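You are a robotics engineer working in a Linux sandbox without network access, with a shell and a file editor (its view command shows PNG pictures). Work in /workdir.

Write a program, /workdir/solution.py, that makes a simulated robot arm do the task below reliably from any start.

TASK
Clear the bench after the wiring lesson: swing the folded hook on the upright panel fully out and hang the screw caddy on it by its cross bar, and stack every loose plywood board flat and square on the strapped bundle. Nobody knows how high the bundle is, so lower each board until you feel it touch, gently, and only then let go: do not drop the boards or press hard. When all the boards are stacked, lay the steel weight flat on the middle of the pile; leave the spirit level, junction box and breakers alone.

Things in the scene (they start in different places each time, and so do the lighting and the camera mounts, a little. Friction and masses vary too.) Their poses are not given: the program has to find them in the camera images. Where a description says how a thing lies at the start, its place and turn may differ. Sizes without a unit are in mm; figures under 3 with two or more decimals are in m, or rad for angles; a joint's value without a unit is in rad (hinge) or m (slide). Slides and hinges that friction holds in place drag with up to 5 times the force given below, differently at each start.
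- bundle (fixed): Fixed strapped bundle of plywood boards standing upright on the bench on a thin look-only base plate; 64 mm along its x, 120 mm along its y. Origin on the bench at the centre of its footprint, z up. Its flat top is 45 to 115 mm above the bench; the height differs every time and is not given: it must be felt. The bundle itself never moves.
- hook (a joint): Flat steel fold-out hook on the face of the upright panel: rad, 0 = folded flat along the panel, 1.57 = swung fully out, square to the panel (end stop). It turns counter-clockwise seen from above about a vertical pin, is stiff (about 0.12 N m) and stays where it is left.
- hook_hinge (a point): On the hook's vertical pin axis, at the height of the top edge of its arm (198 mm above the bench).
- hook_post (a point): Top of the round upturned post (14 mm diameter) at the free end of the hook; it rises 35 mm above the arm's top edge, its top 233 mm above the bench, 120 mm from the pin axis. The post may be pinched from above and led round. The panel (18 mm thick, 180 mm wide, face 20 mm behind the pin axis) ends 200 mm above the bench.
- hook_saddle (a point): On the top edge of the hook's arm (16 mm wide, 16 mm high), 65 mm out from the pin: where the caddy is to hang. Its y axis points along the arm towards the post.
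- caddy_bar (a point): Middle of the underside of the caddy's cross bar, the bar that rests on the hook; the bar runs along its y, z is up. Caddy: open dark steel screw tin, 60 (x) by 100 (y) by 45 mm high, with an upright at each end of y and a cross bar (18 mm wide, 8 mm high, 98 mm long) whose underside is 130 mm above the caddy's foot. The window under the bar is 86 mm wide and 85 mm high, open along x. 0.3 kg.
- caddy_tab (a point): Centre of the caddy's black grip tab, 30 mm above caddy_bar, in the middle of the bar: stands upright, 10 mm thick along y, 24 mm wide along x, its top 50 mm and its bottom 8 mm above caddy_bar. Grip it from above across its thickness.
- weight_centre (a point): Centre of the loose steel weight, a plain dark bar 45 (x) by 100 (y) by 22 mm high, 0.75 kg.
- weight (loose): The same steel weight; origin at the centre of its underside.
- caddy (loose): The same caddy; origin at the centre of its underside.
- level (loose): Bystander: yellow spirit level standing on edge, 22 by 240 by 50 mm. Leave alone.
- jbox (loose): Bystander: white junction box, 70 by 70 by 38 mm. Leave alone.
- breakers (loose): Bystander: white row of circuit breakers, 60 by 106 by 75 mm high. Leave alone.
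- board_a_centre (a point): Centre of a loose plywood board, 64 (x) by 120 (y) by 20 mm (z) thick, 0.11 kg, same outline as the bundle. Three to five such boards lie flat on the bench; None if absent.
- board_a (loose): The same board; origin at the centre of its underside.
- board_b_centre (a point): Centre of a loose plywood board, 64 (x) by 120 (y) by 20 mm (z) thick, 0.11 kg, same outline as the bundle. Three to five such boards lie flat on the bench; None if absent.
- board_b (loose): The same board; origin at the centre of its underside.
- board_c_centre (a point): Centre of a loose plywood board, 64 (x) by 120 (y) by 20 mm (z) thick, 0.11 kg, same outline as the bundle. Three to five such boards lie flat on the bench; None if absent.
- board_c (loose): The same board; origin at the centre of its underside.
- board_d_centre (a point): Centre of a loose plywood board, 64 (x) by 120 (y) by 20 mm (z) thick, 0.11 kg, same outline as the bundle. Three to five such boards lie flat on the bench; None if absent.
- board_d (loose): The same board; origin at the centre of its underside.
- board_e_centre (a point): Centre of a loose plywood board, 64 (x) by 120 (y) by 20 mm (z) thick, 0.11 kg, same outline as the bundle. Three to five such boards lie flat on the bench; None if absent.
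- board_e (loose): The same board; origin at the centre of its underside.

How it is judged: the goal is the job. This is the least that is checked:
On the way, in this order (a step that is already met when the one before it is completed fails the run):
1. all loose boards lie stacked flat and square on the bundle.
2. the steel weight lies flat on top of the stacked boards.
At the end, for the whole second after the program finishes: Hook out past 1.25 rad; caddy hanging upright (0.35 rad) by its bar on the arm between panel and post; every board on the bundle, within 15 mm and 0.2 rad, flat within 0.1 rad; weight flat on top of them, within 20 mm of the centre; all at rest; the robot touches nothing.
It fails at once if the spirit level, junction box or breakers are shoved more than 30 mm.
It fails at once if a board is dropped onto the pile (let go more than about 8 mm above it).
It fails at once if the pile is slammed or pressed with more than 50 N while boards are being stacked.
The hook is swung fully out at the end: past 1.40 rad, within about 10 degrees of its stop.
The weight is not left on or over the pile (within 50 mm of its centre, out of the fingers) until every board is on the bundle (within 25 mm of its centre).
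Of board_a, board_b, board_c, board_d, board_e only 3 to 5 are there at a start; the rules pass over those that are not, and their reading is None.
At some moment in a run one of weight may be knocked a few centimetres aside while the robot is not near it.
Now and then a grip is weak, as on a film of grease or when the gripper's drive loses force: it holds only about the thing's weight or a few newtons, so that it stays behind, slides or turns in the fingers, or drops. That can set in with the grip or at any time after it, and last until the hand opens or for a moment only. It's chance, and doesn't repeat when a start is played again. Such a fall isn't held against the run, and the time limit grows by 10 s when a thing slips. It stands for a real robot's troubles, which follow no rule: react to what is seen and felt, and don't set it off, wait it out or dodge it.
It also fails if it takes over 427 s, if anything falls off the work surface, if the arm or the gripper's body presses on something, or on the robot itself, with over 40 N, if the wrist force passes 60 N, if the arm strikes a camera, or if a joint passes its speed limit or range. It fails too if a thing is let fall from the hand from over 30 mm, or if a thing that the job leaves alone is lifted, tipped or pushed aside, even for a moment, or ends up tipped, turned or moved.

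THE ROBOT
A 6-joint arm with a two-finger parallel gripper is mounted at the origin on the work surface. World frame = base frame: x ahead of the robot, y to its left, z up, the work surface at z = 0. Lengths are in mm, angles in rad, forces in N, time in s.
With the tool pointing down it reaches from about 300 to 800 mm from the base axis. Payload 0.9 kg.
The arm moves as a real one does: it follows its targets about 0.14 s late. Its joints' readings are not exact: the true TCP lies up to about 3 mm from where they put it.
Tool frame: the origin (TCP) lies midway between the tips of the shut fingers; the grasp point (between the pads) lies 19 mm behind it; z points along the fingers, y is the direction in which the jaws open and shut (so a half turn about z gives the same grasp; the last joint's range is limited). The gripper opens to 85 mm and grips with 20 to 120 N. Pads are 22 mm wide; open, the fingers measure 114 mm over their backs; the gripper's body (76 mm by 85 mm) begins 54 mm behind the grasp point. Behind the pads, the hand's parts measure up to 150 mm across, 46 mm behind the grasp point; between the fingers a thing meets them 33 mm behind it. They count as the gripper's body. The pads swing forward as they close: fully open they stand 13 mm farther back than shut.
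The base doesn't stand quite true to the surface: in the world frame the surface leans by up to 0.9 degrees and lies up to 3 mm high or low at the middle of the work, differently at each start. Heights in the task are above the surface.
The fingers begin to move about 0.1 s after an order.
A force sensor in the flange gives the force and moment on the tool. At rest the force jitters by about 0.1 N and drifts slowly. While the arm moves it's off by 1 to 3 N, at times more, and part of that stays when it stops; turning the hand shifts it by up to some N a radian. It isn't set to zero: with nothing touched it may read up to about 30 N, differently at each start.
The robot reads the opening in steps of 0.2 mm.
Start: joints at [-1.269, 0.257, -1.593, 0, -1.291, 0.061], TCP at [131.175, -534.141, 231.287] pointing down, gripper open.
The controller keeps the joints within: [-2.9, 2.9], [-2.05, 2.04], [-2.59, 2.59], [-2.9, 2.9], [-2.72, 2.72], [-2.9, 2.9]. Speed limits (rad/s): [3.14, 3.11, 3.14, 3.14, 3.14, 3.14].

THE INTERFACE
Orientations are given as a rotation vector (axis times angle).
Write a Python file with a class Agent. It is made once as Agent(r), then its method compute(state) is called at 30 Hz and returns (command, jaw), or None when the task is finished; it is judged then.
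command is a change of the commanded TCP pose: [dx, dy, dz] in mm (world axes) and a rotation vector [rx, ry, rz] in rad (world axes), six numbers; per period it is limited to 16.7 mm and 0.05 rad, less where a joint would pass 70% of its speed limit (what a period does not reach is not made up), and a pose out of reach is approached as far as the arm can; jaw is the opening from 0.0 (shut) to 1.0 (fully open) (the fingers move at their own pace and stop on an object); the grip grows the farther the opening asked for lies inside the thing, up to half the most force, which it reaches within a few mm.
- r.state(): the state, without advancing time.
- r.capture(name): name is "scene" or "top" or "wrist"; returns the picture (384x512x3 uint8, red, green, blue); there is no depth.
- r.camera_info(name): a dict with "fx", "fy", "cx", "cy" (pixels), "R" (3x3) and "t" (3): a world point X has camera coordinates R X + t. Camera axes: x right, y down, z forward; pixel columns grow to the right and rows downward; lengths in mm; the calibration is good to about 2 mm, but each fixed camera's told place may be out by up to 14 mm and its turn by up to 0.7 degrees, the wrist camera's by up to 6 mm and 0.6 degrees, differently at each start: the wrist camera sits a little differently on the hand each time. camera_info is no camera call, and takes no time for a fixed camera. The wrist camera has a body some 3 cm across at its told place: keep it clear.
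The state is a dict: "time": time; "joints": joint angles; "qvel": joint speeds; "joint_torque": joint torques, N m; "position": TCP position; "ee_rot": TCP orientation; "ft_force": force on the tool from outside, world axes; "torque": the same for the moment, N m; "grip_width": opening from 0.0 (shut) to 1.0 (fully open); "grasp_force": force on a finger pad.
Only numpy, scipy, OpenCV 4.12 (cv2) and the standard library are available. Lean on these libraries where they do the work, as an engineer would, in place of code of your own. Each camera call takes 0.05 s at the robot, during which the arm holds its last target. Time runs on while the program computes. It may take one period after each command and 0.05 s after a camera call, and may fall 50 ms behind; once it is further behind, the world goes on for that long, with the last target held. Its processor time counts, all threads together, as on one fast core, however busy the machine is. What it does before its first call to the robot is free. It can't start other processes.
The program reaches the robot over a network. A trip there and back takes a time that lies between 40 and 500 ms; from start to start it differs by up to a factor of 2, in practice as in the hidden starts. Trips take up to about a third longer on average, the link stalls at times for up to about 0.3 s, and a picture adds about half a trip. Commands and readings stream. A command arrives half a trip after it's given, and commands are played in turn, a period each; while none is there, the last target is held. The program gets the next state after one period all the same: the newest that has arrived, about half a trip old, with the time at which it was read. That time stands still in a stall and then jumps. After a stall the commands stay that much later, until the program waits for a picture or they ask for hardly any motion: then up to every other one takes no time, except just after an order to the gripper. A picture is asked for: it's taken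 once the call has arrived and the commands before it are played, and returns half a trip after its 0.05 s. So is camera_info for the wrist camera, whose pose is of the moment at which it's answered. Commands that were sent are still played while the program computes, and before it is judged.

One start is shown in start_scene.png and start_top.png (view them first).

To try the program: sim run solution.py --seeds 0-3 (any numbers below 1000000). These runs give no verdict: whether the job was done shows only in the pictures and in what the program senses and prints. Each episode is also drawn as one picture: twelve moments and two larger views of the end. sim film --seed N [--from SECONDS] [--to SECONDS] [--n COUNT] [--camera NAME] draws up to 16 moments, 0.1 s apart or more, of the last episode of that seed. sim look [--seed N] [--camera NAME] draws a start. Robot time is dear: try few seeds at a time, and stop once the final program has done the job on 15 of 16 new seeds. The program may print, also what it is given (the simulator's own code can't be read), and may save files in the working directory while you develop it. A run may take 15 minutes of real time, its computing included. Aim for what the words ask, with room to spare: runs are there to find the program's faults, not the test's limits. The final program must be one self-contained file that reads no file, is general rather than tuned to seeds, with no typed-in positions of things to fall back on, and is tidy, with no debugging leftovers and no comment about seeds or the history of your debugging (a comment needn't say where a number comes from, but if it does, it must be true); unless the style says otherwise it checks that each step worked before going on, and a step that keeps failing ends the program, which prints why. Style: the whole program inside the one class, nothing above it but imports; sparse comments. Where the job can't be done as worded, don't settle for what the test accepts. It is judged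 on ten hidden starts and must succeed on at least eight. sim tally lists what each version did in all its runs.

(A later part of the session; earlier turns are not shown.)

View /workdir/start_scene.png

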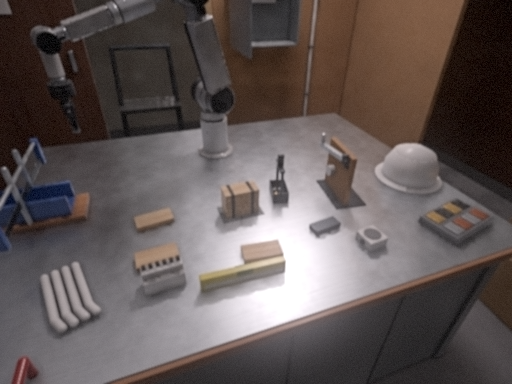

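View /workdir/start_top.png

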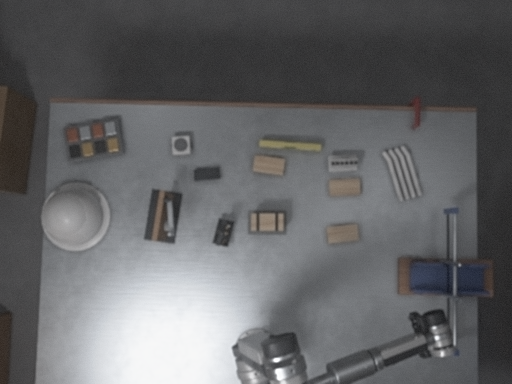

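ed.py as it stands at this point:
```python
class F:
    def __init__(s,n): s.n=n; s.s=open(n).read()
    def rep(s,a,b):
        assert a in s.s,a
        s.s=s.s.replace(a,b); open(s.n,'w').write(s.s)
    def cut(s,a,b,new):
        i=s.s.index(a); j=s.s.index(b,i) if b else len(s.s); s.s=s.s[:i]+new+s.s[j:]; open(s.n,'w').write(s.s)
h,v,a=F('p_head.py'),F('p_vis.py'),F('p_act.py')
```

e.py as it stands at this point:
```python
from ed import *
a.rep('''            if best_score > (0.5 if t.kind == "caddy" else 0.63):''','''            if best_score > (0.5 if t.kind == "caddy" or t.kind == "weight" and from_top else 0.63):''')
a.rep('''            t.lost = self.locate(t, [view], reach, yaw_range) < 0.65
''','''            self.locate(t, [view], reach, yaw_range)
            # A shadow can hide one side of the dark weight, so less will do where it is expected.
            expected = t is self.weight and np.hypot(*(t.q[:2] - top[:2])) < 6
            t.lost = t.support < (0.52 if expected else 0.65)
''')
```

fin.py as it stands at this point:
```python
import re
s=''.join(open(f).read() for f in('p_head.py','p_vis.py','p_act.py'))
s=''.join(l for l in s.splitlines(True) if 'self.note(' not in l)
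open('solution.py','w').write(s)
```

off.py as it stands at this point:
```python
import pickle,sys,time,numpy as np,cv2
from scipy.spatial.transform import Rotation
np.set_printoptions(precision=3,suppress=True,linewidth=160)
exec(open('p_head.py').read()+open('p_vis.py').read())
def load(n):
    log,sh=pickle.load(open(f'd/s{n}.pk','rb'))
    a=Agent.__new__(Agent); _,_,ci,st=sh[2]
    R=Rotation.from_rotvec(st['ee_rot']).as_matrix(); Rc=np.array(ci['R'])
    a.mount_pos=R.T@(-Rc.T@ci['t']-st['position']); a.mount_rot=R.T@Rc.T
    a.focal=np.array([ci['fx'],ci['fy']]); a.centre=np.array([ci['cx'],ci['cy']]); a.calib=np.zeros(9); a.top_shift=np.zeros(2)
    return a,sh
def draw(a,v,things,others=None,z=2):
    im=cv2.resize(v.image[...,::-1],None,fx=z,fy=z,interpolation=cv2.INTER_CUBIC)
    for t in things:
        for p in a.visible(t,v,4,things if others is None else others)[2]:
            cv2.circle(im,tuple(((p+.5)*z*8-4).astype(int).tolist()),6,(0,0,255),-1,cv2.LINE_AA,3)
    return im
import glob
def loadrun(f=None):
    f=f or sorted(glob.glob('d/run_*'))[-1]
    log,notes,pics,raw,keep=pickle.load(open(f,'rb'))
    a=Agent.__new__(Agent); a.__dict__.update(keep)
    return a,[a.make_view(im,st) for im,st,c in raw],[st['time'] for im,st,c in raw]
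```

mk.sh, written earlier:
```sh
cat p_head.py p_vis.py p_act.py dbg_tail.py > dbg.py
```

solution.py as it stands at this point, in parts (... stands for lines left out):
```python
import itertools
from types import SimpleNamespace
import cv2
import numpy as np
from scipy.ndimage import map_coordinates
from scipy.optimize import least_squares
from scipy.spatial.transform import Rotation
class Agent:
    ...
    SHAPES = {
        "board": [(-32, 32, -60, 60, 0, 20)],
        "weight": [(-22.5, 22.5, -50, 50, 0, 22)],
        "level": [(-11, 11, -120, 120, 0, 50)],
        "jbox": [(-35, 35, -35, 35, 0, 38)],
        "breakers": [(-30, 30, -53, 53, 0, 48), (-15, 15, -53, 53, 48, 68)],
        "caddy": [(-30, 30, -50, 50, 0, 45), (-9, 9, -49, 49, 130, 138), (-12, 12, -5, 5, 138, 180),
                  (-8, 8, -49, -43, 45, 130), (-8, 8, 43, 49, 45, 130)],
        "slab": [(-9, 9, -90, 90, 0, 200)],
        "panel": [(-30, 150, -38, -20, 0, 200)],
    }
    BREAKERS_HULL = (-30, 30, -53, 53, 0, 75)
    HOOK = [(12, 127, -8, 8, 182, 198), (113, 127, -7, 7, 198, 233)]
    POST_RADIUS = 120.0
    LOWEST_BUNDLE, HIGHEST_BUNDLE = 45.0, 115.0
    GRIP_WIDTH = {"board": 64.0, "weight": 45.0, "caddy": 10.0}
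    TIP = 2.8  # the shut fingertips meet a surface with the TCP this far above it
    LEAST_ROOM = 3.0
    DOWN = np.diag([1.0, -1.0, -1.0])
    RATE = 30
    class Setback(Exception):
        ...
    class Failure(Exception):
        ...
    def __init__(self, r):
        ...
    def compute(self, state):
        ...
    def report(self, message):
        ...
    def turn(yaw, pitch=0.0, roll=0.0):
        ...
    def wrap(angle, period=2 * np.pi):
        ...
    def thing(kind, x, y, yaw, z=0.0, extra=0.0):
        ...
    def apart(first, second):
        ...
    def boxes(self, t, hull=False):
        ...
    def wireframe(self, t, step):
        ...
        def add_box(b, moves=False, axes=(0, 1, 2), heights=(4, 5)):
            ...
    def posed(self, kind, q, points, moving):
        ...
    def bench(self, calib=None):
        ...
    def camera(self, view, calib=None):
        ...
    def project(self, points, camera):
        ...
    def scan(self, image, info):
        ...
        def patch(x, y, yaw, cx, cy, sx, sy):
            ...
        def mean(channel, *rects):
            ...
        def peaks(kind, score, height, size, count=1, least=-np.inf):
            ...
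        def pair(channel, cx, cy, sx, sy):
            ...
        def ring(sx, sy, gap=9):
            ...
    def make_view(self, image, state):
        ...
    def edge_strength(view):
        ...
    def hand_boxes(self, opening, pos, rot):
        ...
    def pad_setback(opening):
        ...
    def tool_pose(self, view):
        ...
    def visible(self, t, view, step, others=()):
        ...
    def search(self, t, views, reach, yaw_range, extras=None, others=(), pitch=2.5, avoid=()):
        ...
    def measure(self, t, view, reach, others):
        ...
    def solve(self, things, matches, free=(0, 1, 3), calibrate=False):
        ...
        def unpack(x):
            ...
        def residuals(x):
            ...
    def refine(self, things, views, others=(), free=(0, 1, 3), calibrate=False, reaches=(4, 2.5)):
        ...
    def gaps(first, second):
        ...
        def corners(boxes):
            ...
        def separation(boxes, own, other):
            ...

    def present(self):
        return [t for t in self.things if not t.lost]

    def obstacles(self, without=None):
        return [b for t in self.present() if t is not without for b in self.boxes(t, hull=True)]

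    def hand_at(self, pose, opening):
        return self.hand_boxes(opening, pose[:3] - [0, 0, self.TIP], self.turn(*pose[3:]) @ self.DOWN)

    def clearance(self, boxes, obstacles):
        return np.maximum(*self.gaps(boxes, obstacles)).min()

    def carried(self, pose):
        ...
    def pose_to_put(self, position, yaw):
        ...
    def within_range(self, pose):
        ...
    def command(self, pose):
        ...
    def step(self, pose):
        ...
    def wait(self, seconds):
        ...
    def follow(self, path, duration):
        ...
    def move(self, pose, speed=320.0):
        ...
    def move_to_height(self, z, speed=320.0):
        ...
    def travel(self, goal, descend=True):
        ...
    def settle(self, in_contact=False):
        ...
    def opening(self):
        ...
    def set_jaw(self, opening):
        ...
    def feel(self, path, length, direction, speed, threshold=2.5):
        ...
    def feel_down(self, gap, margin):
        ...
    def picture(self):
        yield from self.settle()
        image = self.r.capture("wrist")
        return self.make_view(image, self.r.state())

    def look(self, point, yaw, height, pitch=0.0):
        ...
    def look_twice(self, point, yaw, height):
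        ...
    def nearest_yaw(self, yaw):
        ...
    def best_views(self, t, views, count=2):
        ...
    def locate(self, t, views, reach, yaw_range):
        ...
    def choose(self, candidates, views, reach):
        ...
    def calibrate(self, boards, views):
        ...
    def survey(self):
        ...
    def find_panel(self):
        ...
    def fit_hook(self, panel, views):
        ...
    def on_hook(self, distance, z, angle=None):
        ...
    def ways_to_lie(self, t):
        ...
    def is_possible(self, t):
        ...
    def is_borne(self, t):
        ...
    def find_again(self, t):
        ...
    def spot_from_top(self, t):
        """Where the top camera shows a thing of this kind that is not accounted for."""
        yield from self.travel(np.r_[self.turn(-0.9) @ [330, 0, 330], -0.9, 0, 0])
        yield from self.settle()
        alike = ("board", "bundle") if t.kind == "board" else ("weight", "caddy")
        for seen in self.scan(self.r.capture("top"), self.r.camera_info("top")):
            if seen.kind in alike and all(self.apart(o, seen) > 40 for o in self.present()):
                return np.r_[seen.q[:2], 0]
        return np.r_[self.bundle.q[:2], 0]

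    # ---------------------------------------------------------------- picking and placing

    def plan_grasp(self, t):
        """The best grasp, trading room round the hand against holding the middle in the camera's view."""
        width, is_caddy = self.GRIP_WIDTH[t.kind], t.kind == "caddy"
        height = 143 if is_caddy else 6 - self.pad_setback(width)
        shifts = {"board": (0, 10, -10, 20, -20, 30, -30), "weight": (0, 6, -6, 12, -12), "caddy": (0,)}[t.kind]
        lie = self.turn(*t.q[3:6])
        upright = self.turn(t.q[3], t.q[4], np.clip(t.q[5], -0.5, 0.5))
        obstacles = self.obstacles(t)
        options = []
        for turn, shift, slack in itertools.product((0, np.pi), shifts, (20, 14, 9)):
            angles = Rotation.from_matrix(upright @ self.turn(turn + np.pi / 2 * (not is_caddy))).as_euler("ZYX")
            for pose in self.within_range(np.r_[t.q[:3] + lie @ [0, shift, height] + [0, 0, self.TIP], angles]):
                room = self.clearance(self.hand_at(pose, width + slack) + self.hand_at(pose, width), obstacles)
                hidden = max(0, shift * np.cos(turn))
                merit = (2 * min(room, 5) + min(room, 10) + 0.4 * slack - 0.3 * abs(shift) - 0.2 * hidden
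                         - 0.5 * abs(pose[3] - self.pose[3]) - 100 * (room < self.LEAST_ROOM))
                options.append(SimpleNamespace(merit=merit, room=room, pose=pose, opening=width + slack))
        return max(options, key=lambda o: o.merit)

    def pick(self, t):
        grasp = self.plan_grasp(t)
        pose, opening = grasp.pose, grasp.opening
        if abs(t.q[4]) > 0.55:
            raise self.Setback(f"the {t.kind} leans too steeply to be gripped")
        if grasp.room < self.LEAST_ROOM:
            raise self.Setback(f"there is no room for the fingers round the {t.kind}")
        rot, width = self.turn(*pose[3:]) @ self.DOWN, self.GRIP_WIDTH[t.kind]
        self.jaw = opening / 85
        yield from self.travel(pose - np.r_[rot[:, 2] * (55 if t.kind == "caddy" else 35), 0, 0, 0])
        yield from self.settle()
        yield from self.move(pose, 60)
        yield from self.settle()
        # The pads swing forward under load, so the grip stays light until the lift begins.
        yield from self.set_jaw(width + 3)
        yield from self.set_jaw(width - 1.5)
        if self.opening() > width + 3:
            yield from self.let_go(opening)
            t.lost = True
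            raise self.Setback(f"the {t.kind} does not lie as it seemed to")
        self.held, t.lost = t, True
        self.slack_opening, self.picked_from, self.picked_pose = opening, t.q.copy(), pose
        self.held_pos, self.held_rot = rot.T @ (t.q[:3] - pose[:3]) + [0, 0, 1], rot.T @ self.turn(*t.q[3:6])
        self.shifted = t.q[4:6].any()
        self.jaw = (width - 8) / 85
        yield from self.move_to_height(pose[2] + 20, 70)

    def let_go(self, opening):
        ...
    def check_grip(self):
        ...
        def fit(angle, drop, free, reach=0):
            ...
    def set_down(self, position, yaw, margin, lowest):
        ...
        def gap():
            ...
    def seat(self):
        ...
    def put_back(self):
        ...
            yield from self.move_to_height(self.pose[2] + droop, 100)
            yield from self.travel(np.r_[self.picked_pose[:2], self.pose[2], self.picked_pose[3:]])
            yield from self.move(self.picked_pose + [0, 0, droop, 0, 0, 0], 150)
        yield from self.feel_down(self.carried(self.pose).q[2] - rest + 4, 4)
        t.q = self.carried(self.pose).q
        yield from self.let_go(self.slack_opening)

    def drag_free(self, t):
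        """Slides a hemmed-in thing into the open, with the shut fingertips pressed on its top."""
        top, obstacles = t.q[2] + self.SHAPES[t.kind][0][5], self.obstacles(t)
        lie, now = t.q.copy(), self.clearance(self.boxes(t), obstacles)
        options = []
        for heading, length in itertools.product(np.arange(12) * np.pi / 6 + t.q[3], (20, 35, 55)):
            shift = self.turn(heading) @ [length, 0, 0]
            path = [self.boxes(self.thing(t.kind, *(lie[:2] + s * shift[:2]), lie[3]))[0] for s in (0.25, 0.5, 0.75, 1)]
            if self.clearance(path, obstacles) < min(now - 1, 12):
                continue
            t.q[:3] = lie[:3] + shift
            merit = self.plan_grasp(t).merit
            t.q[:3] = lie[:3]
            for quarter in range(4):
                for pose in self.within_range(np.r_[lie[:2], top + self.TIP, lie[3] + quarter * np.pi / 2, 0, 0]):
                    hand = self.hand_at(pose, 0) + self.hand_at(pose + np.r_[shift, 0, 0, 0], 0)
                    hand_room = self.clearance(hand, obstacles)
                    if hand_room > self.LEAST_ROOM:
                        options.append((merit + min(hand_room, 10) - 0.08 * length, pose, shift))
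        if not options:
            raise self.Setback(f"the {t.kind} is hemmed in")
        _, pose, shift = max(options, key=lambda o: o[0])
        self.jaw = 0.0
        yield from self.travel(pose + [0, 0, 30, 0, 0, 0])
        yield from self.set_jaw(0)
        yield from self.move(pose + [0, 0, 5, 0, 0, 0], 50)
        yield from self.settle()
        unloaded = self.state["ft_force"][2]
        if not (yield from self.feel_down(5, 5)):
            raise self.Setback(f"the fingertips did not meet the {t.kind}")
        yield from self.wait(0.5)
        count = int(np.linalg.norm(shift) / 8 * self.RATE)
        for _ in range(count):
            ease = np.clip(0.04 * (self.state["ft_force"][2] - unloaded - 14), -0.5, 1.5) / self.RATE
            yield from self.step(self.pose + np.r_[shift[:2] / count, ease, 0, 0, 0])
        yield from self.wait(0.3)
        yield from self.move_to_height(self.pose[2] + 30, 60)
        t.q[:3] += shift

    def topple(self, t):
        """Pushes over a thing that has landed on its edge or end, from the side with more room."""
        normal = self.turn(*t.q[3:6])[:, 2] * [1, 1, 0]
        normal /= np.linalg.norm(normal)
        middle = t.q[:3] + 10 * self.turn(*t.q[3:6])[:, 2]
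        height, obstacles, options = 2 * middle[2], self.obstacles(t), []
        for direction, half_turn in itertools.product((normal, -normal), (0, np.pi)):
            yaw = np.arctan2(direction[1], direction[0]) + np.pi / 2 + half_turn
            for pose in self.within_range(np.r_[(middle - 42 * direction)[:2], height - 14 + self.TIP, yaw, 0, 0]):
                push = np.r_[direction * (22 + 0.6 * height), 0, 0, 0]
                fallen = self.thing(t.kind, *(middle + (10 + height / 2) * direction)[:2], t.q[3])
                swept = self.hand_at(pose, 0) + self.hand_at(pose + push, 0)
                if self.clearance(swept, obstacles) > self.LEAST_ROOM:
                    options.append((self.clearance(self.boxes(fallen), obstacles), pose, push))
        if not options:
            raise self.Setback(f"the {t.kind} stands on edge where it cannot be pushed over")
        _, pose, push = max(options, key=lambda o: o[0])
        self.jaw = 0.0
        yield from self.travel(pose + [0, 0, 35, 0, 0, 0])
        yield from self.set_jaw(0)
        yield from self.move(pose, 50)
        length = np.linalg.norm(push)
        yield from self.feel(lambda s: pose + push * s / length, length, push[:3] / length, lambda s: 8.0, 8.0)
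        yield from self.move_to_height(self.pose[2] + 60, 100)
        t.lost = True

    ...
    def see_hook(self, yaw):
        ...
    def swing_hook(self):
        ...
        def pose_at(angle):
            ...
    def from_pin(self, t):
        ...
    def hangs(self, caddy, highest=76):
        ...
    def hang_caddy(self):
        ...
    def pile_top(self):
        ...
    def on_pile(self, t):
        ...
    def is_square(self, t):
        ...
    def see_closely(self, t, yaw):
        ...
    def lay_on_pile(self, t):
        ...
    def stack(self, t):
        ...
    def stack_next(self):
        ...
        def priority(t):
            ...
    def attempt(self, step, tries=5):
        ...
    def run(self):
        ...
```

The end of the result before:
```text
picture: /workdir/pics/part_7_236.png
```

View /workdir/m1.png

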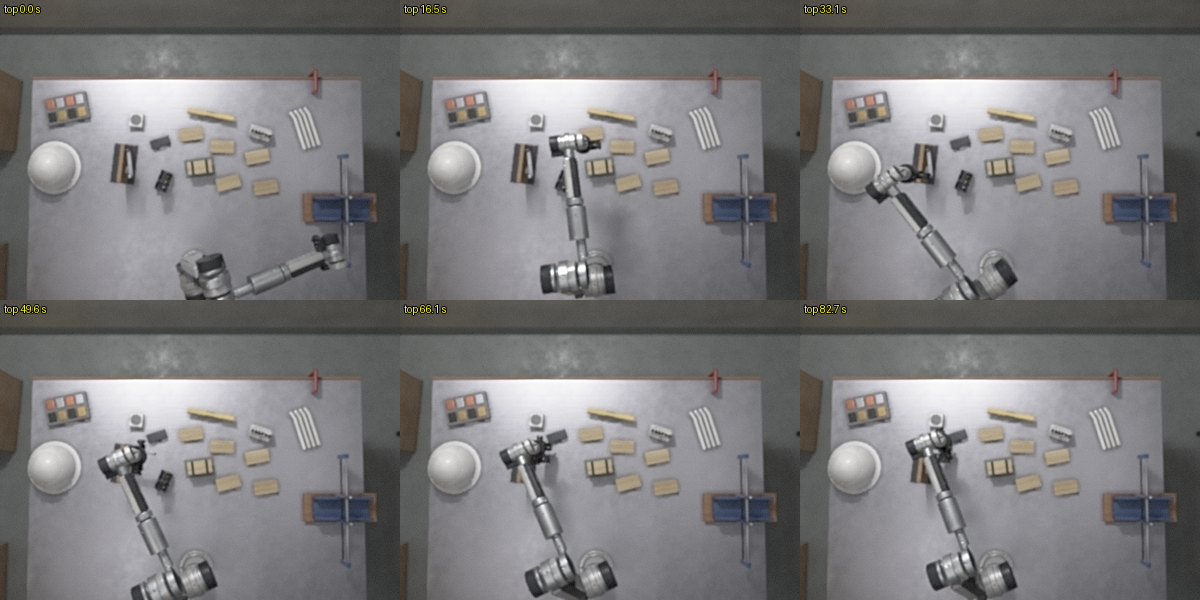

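```bash
cd /workdir && cat > e.py <<'E'
from ed import *
a.rep('''    def hand_at(self, pose, opening):''','''    def around(self, t):
        """The obstacles in two lists: those that the thing could slide into, and those that hang over it."""
        beside, overhead = [], []
        for rot, origin, low, high in self.obstacles(t):
            (overhead if origin[2] + low[2] > t.q[2] + 35 else beside).append((rot, origin, low, high))
        return beside, overhead

    def hand_at(self, pose, opening):''')
a.rep('''        obstacles = self.obstacles(t)
        options = []
        for turn, shift, slack''','''        obstacles, options = self.obstacles(t), []
        room_to_lift = np.inf if is_caddy else self.clearance(self.boxes(t), self.around(t)[1])
        for turn, shift, slack''')
a.rep('''                room = self.clearance(self.hand_at(pose, width + slack) + self.hand_at(pose, width), obstacles)
''','''                hand = self.hand_at(pose, width + slack) + self.hand_at(pose, width)
                room = min(self.clearance(hand, obstacles), room_to_lift)
''')
a.cut('''    def drag_free(self, t):''','''    def topple''','''    def plan_drag(self, t):
        """How to slide a hemmed-in thing into the open: pinched at a free end or, failing that, with the shut
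        fingertips pressed on its top. Returns the tool's pose, its opening and the shift."""
        width, (_, _, _, half_length, _, height) = self.GRIP_WIDTH[t.kind], self.SHAPES[t.kind][0]
        lie, obstacles, beside, holds = t.q.copy(), self.obstacles(t), self.around(t)[0], []
        for along, quarter in itertools.product(np.linspace(-1, 1, 5) * (half_length - 10), range(4)):
            ways = [(height, 0, 0)] + [(6 - self.pad_setback(width), width + 12, 15)] * (quarter % 2)
            for z, opening, merit in ways:
                spot = lie[:3] + self.turn(lie[3]) @ [0, along, z + self.TIP]
                for pose in self.within_range(np.r_[spot, lie[3] + quarter * np.pi / 2, 0, 0]):
                    room = self.clearance(self.hand_at(pose, opening), obstacles)
                    if room > self.LEAST_ROOM:
                        holds.append((merit + min(room, 10) - 0.1 * abs(along), pose, opening))
        now, options = self.clearance(self.boxes(t), beside), []
        for heading, length in itertools.product(np.arange(12) * np.pi / 6 + lie[3], (25, 45, 70)):
            shift = self.turn(heading) @ [length, 0, 0]
            shares = (0.25, 0.5, 0.75, 1)
            path = [self.boxes(self.thing(t.kind, *(lie[:2] + s * shift[:2]), lie[3], lie[2]))[0] for s in shares]
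            if self.clearance(path, beside) < min(now - 1, 12):
                continue
            for merit, pose, opening in sorted(holds, key=lambda hold: -hold[0])[:6]:
                swept = [b for s in shares for b in self.hand_at(pose + np.r_[s * shift, 0, 0, 0], opening)]
                if self.clearance(swept, obstacles) > self.LEAST_ROOM:
                    t.q[:3] = lie[:3] + shift
                    options.append((merit + self.plan_grasp(t).merit - 0.08 * length, pose, opening, shift))
                    t.q[:3] = lie[:3]
                    break
        if not options:
            raise self.Setback(f"the {t.kind} is hemmed in")
        return max(options, key=lambda o: o[0])[1:]

    def drag_free(self, t):
        pose, opening, shift = self.plan_drag(t)
        self.note('drag', pose, opening, shift)
        self.jaw = opening / 85
        yield from self.travel(pose + [0, 0, 35, 0, 0, 0])
        yield from self.set_jaw(opening)
        if opening:
            yield from self.move(pose, 50)
            yield from self.close_lightly(t, opening)
            yield from self.move_to_height(pose[2] + 1.5, 10)
            yield from self.move(self.pose + np.r_[shift, 0, 0, 0], 30)
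            yield from self.wait(0.3)
        else:
            yield from self.move(pose + [0, 0, 5, 0, 0, 0], 50)
            if not (yield from self.feel_down(5, 5)):
                raise self.Setback(f"the fingertips did not meet the {t.kind}")
            yield from self.wait(0.5)
            count = int(np.linalg.norm(shift) / 8 * self.RATE)
            for _ in range(count):
                ease = np.clip(0.04 * (self.state["ft_force"][2] - self.unloaded - 14), -0.5, 1.5) / self.RATE
                yield from self.step(self.pose + np.r_[shift[:2] / count, ease, 0, 0, 0])
        yield from self.let_go(opening)
        t.q[:3] += shift

''')
a.cut('''        yield from self.settle()
        # The pads swing forward''','''        self.held, t.lost = t, True''','''        yield from self.close_lightly(t, opening)
''')
a.rep('''    def pick(self, t):''','''    def close_lightly(self, t, opening):
        """The pads swing forward under load, so the grip stays light while the thing rests on the bench."""
        width = self.GRIP_WIDTH[t.kind]
        yield from self.settle()
        yield from self.set_jaw(width + 3)
        yield from self.set_jaw(width - 1.5)
        self.note('light', self.opening(), self.state["grasp_force"], opening)
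        if self.opening() > width + 3:
            yield from self.let_go(opening)
            t.lost = True
            raise self.Setback(f"the {t.kind} does not lie as it seemed to")

    def pick(self, t):''')
E
python3 e.py; python3 fin.py; sh mk.sh; awk 'length>120' solution.py; grep -n "def feel(" -A20 solution.py | grep -n unloaded
cat > hem.py <<'E'
import pickle,numpy as np,time
from solution import Agent
from multiprocessing import Pool
np.set_printoptions(precision=1,suppress=True,linewidth=220)
keep=pickle.load(open('d/run_1799229934.pk','rb'))[4]
def job(k):
    rng=np.random.default_rng(k); a=Agent(None); a.__dict__.update(keep); a.pose=np.array([600,0,300,0,0,0.])
    T={t.kind:t for t in keep['things']}; T['bundle'].q[6]=170
    w=a.thing('weight',*( [629.3,184.8,.31] if k==0 else [661.4,201.8,.33] if k==1 else [rng.uniform(570,710),rng.uniform(110,240),rng.uniform(-.7,.7)]))
    a.things=[t for t in keep['things'] if t.kind not in('board','weight')]+[w]; q=w.q[[0,1,3]].copy()
    if a.clearance(a.boxes(w),a.around(w)[0])<0: return None
    out=''; t0=time.process_time()
    for i in range(3):
        if a.plan_grasp(w).room>=3: return q,out+'grasp',time.process_time()-t0
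        try: p,o,s=a.plan_drag(w)
        except a.Setback: return q,out+'HEMMED',0
        w.q[:3]+=s; out+='pinch ' if o else 'press '
    return q,out+'LOOP',0
R=[r for r in Pool(4).map(job,range(200)) if r]
print(R[:2]); import collections; print(collections.Counter(r[1] for r in R), max(r[2] for r in R))
for r in R:
    if 'grasp' not in r[1] or 'press' in r[1]: print(r[:2])
E
OMP_NUM_THREADS=1 python3 hem.py
```

```text
10:567-            self.unloaded = np.median(before)
11:568-            if push - self.unloaded > threshold:
[(array([629.3, 184.8,   0.3]), 'pinch grasp', 0.634811424), (array([661.4, 201.8,   0.3]), 'pinch grasp', 0.627602762)]
Counter({'grasp': 108, 'pinch grasp': 51, 'HEMMED': 36, 'press grasp': 5}) 0.774582316
(array([615.8, 238.3,  -0.3]), 'HEMMED')
(array([605.1, 233.1,  -0.4]), 'HEMMED')
(array([625.9, 203.3,  -0.3]), 'HEMMED')
(array([628.9, 230.4,  -0.3]), 'HEMMED')
(array([609.2, 169.9,  -0.5]), 'HEMMED')
(array([603. , 165.8,  -0.6]), 'HEMMED')
(array([592.4, 184.4,  -0.2]), 'HEMMED')
(array([570.6, 223.4,  -0.4]), 'HEMMED')
(array([640.2, 180.1,  -0.5]), 'press grasp')
(array([571.6, 203.5,  -0.2]), 'HEMMED')
(array([601.1, 177.4,  -0.6]), 'HEMMED')
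(array([613.3, 224.4,  -0.4]), 'HEMMED')
(array([652.3, 217.4,  -0.5]), 'HEMMED')
(array([648.4, 239. ,  -0.4]), 'HEMMED')
(array([637.8, 220.3,   0.2]), 'HEMMED')
(array([623.3, 204.1,  -0.2]), 'HEMMED')
(array([628.6, 229. ,   0. ]), 'HEMMED')
(array([649.9, 211.9,  -0.5]), 'HEMMED')
(array([598.9, 201.4,   0.3]), 'HEMMED')
(array([609.6, 228.3,   0.4]), 'HEMMED')
(array([603.6, 212.5,   0.3]), 'HEMMED')
(array([645.8, 228.7,  -0.4]), 'HEMMED')
(array([659.3, 238.9,  -0.6]), 'press grasp')
(array([586.3, 219.7,   0.4]), 'HEMMED')
(array([579.9, 129.6,  -0.5]), 'press grasp')
(array([594.1, 224. ,   0.6]), 'HEMMED')
(array([570.9, 232.4,  -0.6]), 'HEMMED')
(array([590. , 214.6,   0.3]), 'HEMMED')
(array([628.3, 185.1,  -0.5]), 'press grasp')
(array([627.9, 237. ,   0. ]), 'HEMMED')
(array([570.7, 231. ,   0.4]), 'HEMMED')
(array([613.6, 218. ,  -0.2]), 'HEMMED')
(array([606.8, 222.1,  -0.1]), 'HEMMED')
(array([635.6, 204. ,  -0.4]), 'HEMMED')
(array([586.2, 194.4,   0.1]), 'HEMMED')
(array([636.7, 209.1,  -0.1]), 'press grasp')
(array([584.3, 208.7,   0.1]), 'HEMMED')
(array([593.8, 230. ,   0.1]), 'HEMMED')
(array([572.5, 185.9,   0.5]), 'HEMMED')
(array([600.7, 179.8,  -0.2]), 'HEMMED')
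(array([583.5, 203.5,   0.5]), 'HEMMED')
```

```bash
cd /workdir && ls tops | head -5; ls tops | wc -l; sed -n 1,30p t_sc.py
```

```text
0.png
1.png
10.png
100.png
101.png
120
import off,sys,cv2,numpy as np
from off import *
exec(open('p_head.py').read()+open('p_vis.py').read().replace("found[-1].rough = xy","found[-1].sc = score[best]").replace("7, 0.45)","7, 0.2)"))
a0,sh=load(21); a=Agent.__new__(Agent); a.__dict__.update(a0.__dict__)
for i in range(int(sys.argv[1]),120,4):
    f=a.scan(cv2.imread(f'tops/{i}.png')[...,::-1].copy(),sh[0][2])
    g=lambda k:[t for t in f if t.kind==k][0].q[:2].round()
    print(i,'n',sum(t.kind=='board' and t.sc>.75 for t in f),[(round(float(t.sc),2),t.q[:2].round().tolist()) for t in f if t.kind=='board' and t.sc<.8],*[g(k) for k in('bundle','slab','caddy','weight','level')])
```

```bash
cd /workdir && cat > hem2.py <<'E'
import pickle,numpy as np,cv2,os,collections
import off
from solution import Agent
from multiprocessing import Pool
np.set_printoptions(precision=1,suppress=True,linewidth=220); cv2.setNumThreads(1)
keep=pickle.load(open('d/run_1799229934.pk','rb'))[4]; info=off.load(21)[1][0][2]
def scan(i):
    a=Agent(None); f=a.scan(cv2.imread(f'tops/{i}.png')[...,::-1].copy(),info)
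    return {k:[t for t in f if t.kind==k][0].q for k in('bundle','slab','weight','level','jbox') if any(t.kind==k for t in f)}
def job(x):
    i,k=x; L=S[i]; rng=np.random.default_rng(i*10+k); a=Agent(None); a.__dict__.update(keep); a.pose=np.array([600,0,300,0,0,0.])
    T={n:a.thing(n,*q[:2],q[3]) for n,q in L.items()}; T['bundle'].q[6]=160; s=T.pop('slab')
    yaw=np.pi+a.wrap(s.q[3]+np.pi/2,np.pi); a.panel=a.thing('panel',*(s.q[:3]-a.turn(yaw)@[60,-29,0])[:2],yaw,0,np.pi/2)
    a.things=list(T.values())+[a.panel,a.thing('caddy',*a.on_hook(65,0)[:2],yaw+np.pi/2,68)]; w=T['weight']
    if k: w.q[:3]+=a.turn(rng.uniform(0,6.3))@[rng.uniform(30,65),0,0]
    if a.clearance(a.boxes(w),a.around(w)[0])<0: return None
    if a.plan_grasp(w).room>=3: return bool(k),'grasp'
    try: p,o,s=a.plan_drag(w)
    except a.Setback: return bool(k),'HEMMED'
    w.q[:3]+=s; return bool(k),('pinch ' if o else 'press ')+str(a.plan_grasp(w).room>=3)
if not os.path.exists('d/lay.pk'): pickle.dump(Pool(4).map(scan,range(120)),open('d/lay.pk','wb'))
S=pickle.load(open('d/lay.pk','rb'))
for n in('weight','slab'): Q=np.array([L[n][[0,1,3]] for L in S]); Q[:,2]=Agent.wrap(Q[:,2]+(n=='slab')*np.pi/2,np.pi); print(n,np.percentile(Q,[2,50,98],axis=0).T.tolist())
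print(sorted(collections.Counter(r for r in Pool(4).map(job,[(i,k) for i in range(120) for k in range(7)]) if r).items()))
E
OMP_NUM_THREADS=1 python3 hem2.py
```

```text
weight [[651.3812782561859, 709.8041384985228, 748.2465403816474], [78.99133763511276, 143.88786638583457, 202.31072662817158], [-0.5235987755982983, -0.13089969389957545, 0.5235987755982987]]
slab [[495.3669397126175, 564.6836985632515, 614.3728699077586], [354.1893378514945, 407.52675966182437, 475.4571833354456], [-0.13089969389957457, 0.0, 0.13089969389957457]]
[((False, 'grasp'), 118), ((False, 'pinch True'), 1), ((True, 'HEMMED'), 4), ((True, 'grasp'), 630), ((True, 'pinch True'), 29), ((True, 'press True'), 2)]
```

```bash
cd /workdir && md5sum solution.py; sim run solution.py --seeds 236; sim film --seed 236 --from 212 --to 250 --n 16 --camera wrist; cp $(ls -t pics/part_*_236.png | head -1) m1.png
```

View /workdir/m1.png

```text
1cb2402a86ccf393bd8905f0c519a289  solution.py
seed 236: ran (255.59 s, 10.12 s of it while the program computed)
  peaks (forces smoothed over 0.04 s; joint_speed as a share of its limit): {'wrist_N': 27.94, 'joint_speed': 0.58}
  printed:
    49 s: hook out at 1.58 rad
    79 s: caddy hung 65 mm from the pin
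    118 s: board on the pile, 0.3 mm off centre
    141 s: board on the pile, 0.4 mm off centre
    166 s: board on the pile, 0.4 mm off centre
    190 s: board on the pile, 0.4 mm off centre
    214 s: board on the pile, 0.3 mm off centre
    254 s: weight on the pile, 1.4 mm off centre
    254 s: done: hook out, caddy hung, 5 boards and the weight stacked
seed 236 drawn, picture: /workdir/pics/film_56_236.png
1 run
picture: /workdir/pics/part_8_236.png
```

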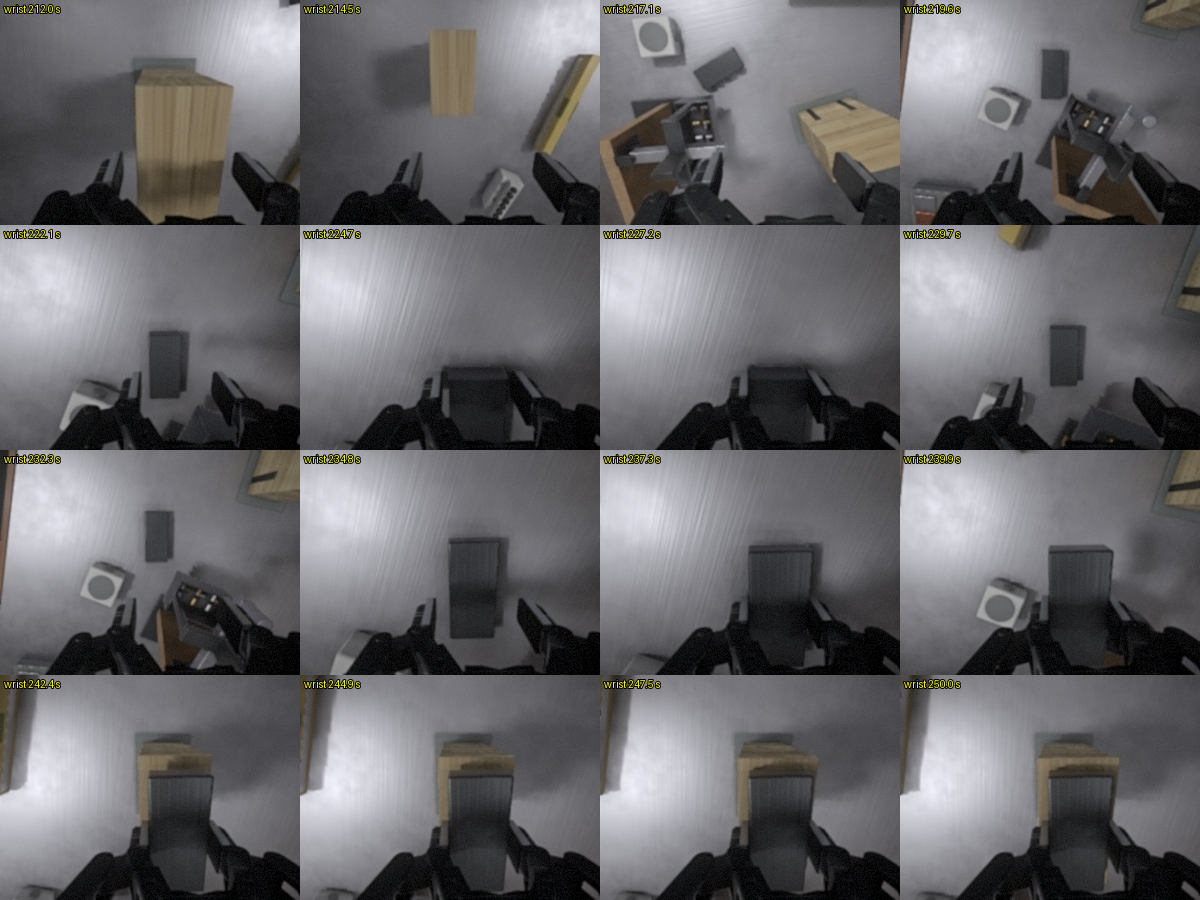

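```bash
cd /workdir && sim tally | tail -16; python3 -m pyflakes solution.py 2>&1 | head; grep -n "note\|seed\|debug" solution.py; python3 - <<'E'
import re,ast
s=open('/workdir/solution.py').read(); t=ast.parse(s)
print([type(n).__name__ for n in t.body])
for f in ast.walk(t):
    if isinstance(f,ast.FunctionDef):
        if len(re.findall(r'\b'+f.name+r'\b',s))<2: print('unused fn',f.name)
        st={n.id for n in ast.walk(f) if isinstance(n,ast.Name) and isinstance(n.ctx,ast.Store)}|{a.arg for a in f.args.args}; ld={n.id for n in ast.walk(f) if isinstance(n,ast.Name) and isinstance(n.ctx,ast.Load)}
        if st-ld-{'_','self'}: print(f.name,st-ld)
E
grep -n "def plan_grasp" solution.py; sed -n '/def plan_grasp/,/def let_go/p;/def set_down/,/def put_back/p;/def see_closely/,/def stack_next/p' solution.py
```

```text
versions 1-10: 17 runs
version 11, solution.py: 10 runs, on seeds 200-209; peak wrist force 61 N, highest fall 0 mm, largest shift of a thing to be left alone 8 mm
version 12, dbg.py: 1 runs, on seeds 209; peak wrist force 8 N, highest fall 0 mm, largest shift of a thing to be left alone 0 mm
version 13, dbg.py: 5 runs, on seeds 204,206,208,210; peak wrist force 60 N, highest fall 0 mm, largest shift of a thing to be left alone 0 mm
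version 14, solution.py: 4 runs, on seeds 210-213; peak wrist force 61 N, highest fall 0 mm, largest shift of a thing to be left alone 0 mm
version 15, dbg.py: 2 runs, on seeds 210,220; peak wrist force 26 N, highest fall 0 mm, largest shift of a thing to be left alone 0 mm
version 16, test.py: 1 runs, on seeds 39; peak wrist force 22 N, highest fall 0 mm, largest shift of a thing to be left alone 0 mm
version 17, test.py: 1 runs, on seeds 204; peak wrist force 27 N, highest fall 0 mm, largest shift of a thing to be left alone 0 mm
version 18, solution.py: 4 runs, on seeds 220-223; peak wrist force 28 N, highest fall 3 mm, largest shift of a thing to be left alone 0 mm
version 19, test.py: 1 runs, on seeds 220; peak wrist force 1 N, highest fall 0 mm, largest shift of a thing to be left alone 0 mm
version 20, solution.py: 8 runs, on seeds 230-237; peak wrist force 29 N, highest fall 0 mm, largest shift of a thing to be left alone 0 mm
version 21, test.py: 1 runs, on seeds 236; peak wrist force 8 N, highest fall 0 mm, largest shift of a thing to be left alone 0 mm
version 22, solution.py as it stands: 1 runs, on seeds 236; peak wrist force 28 N, highest fall 0 mm, largest shift of a thing to be left alone 0 mm
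['Import', 'ImportFrom', 'Import', 'Import', 'ImportFrom', 'ImportFrom', 'ImportFrom', 'ClassDef']
unused fn __init__
unused fn compute
787:    def plan_grasp(self, t):
    def plan_grasp(self, t):
        """The best grasp, trading room round the hand against holding the middle in the camera's view."""
        width, is_caddy = self.GRIP_WIDTH[t.kind], t.kind == "caddy"
        height = 143 if is_caddy else 6 - self.pad_setback(width)
        shifts = {"board": (0, 10, -10, 20, -20, 30, -30), "weight": (0, 6, -6, 12, -12), "caddy": (0,)}[t.kind]
        lie = self.turn(*t.q[3:6])
        upright = self.turn(t.q[3], t.q[4], np.clip(t.q[5], -0.5, 0.5))
        obstacles, options = self.obstacles(t), []
        room_to_lift = np.inf if is_caddy else self.clearance(self.boxes(t), self.around(t)[1])
        for turn, shift, slack in itertools.product((0, np.pi), shifts, (20, 14, 9)):
            angles = Rotation.from_matrix(upright @ self.turn(turn + np.pi / 2 * (not is_caddy))).as_euler("ZYX")
            for pose in self.within_range(np.r_[t.q[:3] + lie @ [0, shift, height] + [0, 0, self.TIP], angles]):
                hand = self.hand_at(pose, width + slack) + self.hand_at(pose, width)
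                room = min(self.clearance(hand, obstacles), room_to_lift)
                hidden = max(0, shift * np.cos(turn))
                merit = (2 * min(room, 5) + min(room, 10) + 0.4 * slack - 0.3 * abs(shift) - 0.2 * hidden
                         - 0.5 * abs(pose[3] - self.pose[3]) - 100 * (room < self.LEAST_ROOM))
                options.append(SimpleNamespace(merit=merit, room=room, pose=pose, opening=width + slack))
        return max(options, key=lambda o: o.merit)

    def close_lightly(self, t, opening):
        """The pads swing forward under load, so the grip stays light while the thing rests on the bench."""
        width = self.GRIP_WIDTH[t.kind]
        yield from self.settle()
        yield from self.set_jaw(width + 3)
        yield from self.set_jaw(width - 1.5)
        if self.opening() > width + 3:
            yield from self.let_go(opening)
            t.lost = True
            raise self.Setback(f"the {t.kind} does not lie as it seemed to")

    def pick(self, t):
        grasp = self.plan_grasp(t)
        pose, opening = grasp.pose, grasp.opening
        if abs(t.q[4]) > 0.55:
            raise self.Setback(f"the {t.kind} leans too steeply to be gripped")
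        if grasp.room < self.LEAST_ROOM:
            raise self.Setback(f"there is no room for the fingers round the {t.kind}")
        rot, width = self.turn(*pose[3:]) @ self.DOWN, self.GRIP_WIDTH[t.kind]
        self.jaw = opening / 85
        yield from self.travel(pose - np.r_[rot[:, 2] * (55 if t.kind == "caddy" else 35), 0, 0, 0])
        yield from self.settle()
        yield from self.move(pose, 60)
        yield from self.close_lightly(t, opening)
        self.held, t.lost = t, True
        self.slack_opening, self.picked_from, self.picked_pose = opening, t.q.copy(), pose
        self.held_pos, self.held_rot = rot.T @ (t.q[:3] - pose[:3]) + [0, 0, 1], rot.T @ self.turn(*t.q[3:6])
        self.shifted = t.q[4:6].any()
        self.jaw = (width - 8) / 85
        yield from self.move_to_height(pose[2] + 20, 70)

    def let_go(self, opening):
    def set_down(self, position, yaw, margin, lowest):
        """Lowers the held thing onto the place by feel, down to the height `lowest` if need be, and lets go.
        Returns how much higher than expected the place was felt."""
        t = self.held

        def gap():
            return self.carried(self.pose).q[2] - position[2]

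        yield from self.check_grip()
        while position[2] + gap() > lowest:
            yield from self.move(self.pose_to_put(position + [0, 0, gap()], yaw), 40)
            if (yield from self.feel_down(gap(), margin)):
                doubtful = t.kind != "caddy" and (self.shifted or gap() > 3)
                if not doubtful or (yield from self.seat()) or gap() < 0:
                    break
            before = gap()
            yield from self.check_grip()
            if gap() > before + 2.5:
                break  # it rests on the place and has slid up between weak fingers
        else:
            raise self.Setback(f"the {t.kind} touched nothing where it was to rest")
        yield from self.wait(0.4)
        t.q = self.carried(self.pose).q
        felt = t.q[2] - position[2]
        yield from self.let_go(self.slack_opening)
        return felt

    def seat(self):
        """Eases the grip and lowers on, so that a thing which touches with one end pivots flat.
        Returns whether it is then felt to be borne."""
        start, firm = self.pose[2], self.jaw
        self.jaw = (self.GRIP_WIDTH[self.held.kind] - 1) / 85
        yield from self.wait(0.8)
        while self.pose[2] > start - 25:
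            if self.state["ft_force"][2] - self.unloaded > 10:
                return True
            yield from self.step(self.pose - [0, 0, 1.3 / self.RATE, 0, 0, 0])
        self.jaw = firm
        return False

    def put_back(self):
    def see_closely(self, t, yaw):
        """Brings the thing's pose up to date from close above it."""
        if not t.lost:
            top = t.q[:3] + [0, 0, 20]
            view = yield from self.look(top, yaw, top[2] + 130)
            reach, yaw_range = (90, 0.8) if t is self.weight and t.q[2] < 10 else (20, 0.21)
            self.locate(t, [view], reach, yaw_range)
            # A shadow can hide one side of the dark weight, so less will do where it is expected.
            expected = t is self.weight and np.hypot(*(t.q[:2] - top[:2])) < 6
            t.lost = t.support < (0.52 if expected else 0.65)
        if t.lost:
            yield from self.find_again(t)

    def lay_on_pile(self, t):
        """Until the pile has been felt, its height as seen only tells where to go slowest."""
        offset = np.clip(np.median(self.felt), -8, 4) if self.felt else 0.0
        place, yaw = np.r_[self.bundle.q[:2], self.pile_top() + offset], self.bundle.q[3]
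        lowest, highest = (place[2], place[2]) if self.felt else (self.LOWEST_BUNDLE, self.HIGHEST_BUNDLE)
        above = np.r_[place[:2], max(place[2], highest) + 18]
        yield from self.move_to_height(max(self.pose[2], self.pose_to_put(above, t.q[3])[2]), 200)
        yield from self.check_grip()
        yield from self.travel(self.pose_to_put(above, yaw))
        felt = offset + (yield from self.set_down(place, yaw, 4 if self.felt else 6, lowest - 11))
        if abs(felt) > 8 and not self.shifted:
            self.bundle.q[6] += felt
            for board in self.stacked:
                board.q[2] += felt
            felt = 0.0
        self.felt.append(felt)
        t.q[2:6], t.lost = (self.pile_top(), t.q[3], 0, 0), False

    def stack(self, t):
        """Lays a board or the weight square on the pile."""
        if t.lost:
            yield from self.find_again(t)
            if self.stacked and not self.on_pile(t) and self.apart(t, self.bundle) < 160:
                self.loose.append(self.stacked.pop())  # the fall may have shifted the top board: check it again
                return
        if t is not self.weight and t.q[2] < 10 and self.apart(t, self.weight) < 190:
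            yield from self.see_closely(self.weight, self.pose[3])  # it may have been knocked into the way
        yield from self.see_closely(t, self.plan_grasp(t).pose[3])
        if self.turn(*t.q[3:6])[2, 2] < 0.3:
            yield from self.topple(t)
            yield from self.find_again(t)
        if not self.is_square(t):
            if self.plan_grasp(t).room < self.LEAST_ROOM:
                yield from self.drag_free(t)
                yield from self.see_closely(t, self.pose[3])
            yield from self.pick(t)
            yield from self.lay_on_pile(t)
            yield from self.see_closely(t, self.pose[3])
            if not self.is_square(t):
                raise self.Setback(f"the {t.kind} does not lie square on the pile")
        self.stacked.append(t)
        self.report(f"{t.kind} on the pile, {self.apart(t, self.bundle):.1f} mm off centre")
        self.loose = [o for o in self.loose if o is not t]

    def stack_next(self):
```

```bash
cd /workdir && cat > e.py <<'E'
from ed import *
a.rep("        return np.maximum(*self.gaps(boxes, obstacles)).min()\n","        return np.maximum(*self.gaps(boxes, obstacles)).min() if obstacles else np.inf\n")
E
python3 e.py; python3 fin.py; sh mk.sh
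for s in 200 201 202 203 205 207; do sim look --seed $s --camera top; done; ls pics | grep -E "_20[0-9]" | head -40
```

```text
picture: /workdir/pics/look_134.png
picture: /workdir/pics/look_135.png
picture: /workdir/pics/look_136.png
picture: /workdir/pics/look_137.png
picture: /workdir/pics/look_138.png
picture: /workdir/pics/look_139.png
film_21_200.png
film_21_201.png
film_21_202.png
film_21_203.png
film_27_204.png
film_27_205.png
film_27_206.png
film_27_207.png
film_27_208.png
film_27_209.png
film_28_209.png
film_29_204.png
film_30_206.png
film_31_208.png
film_40_204.png
```

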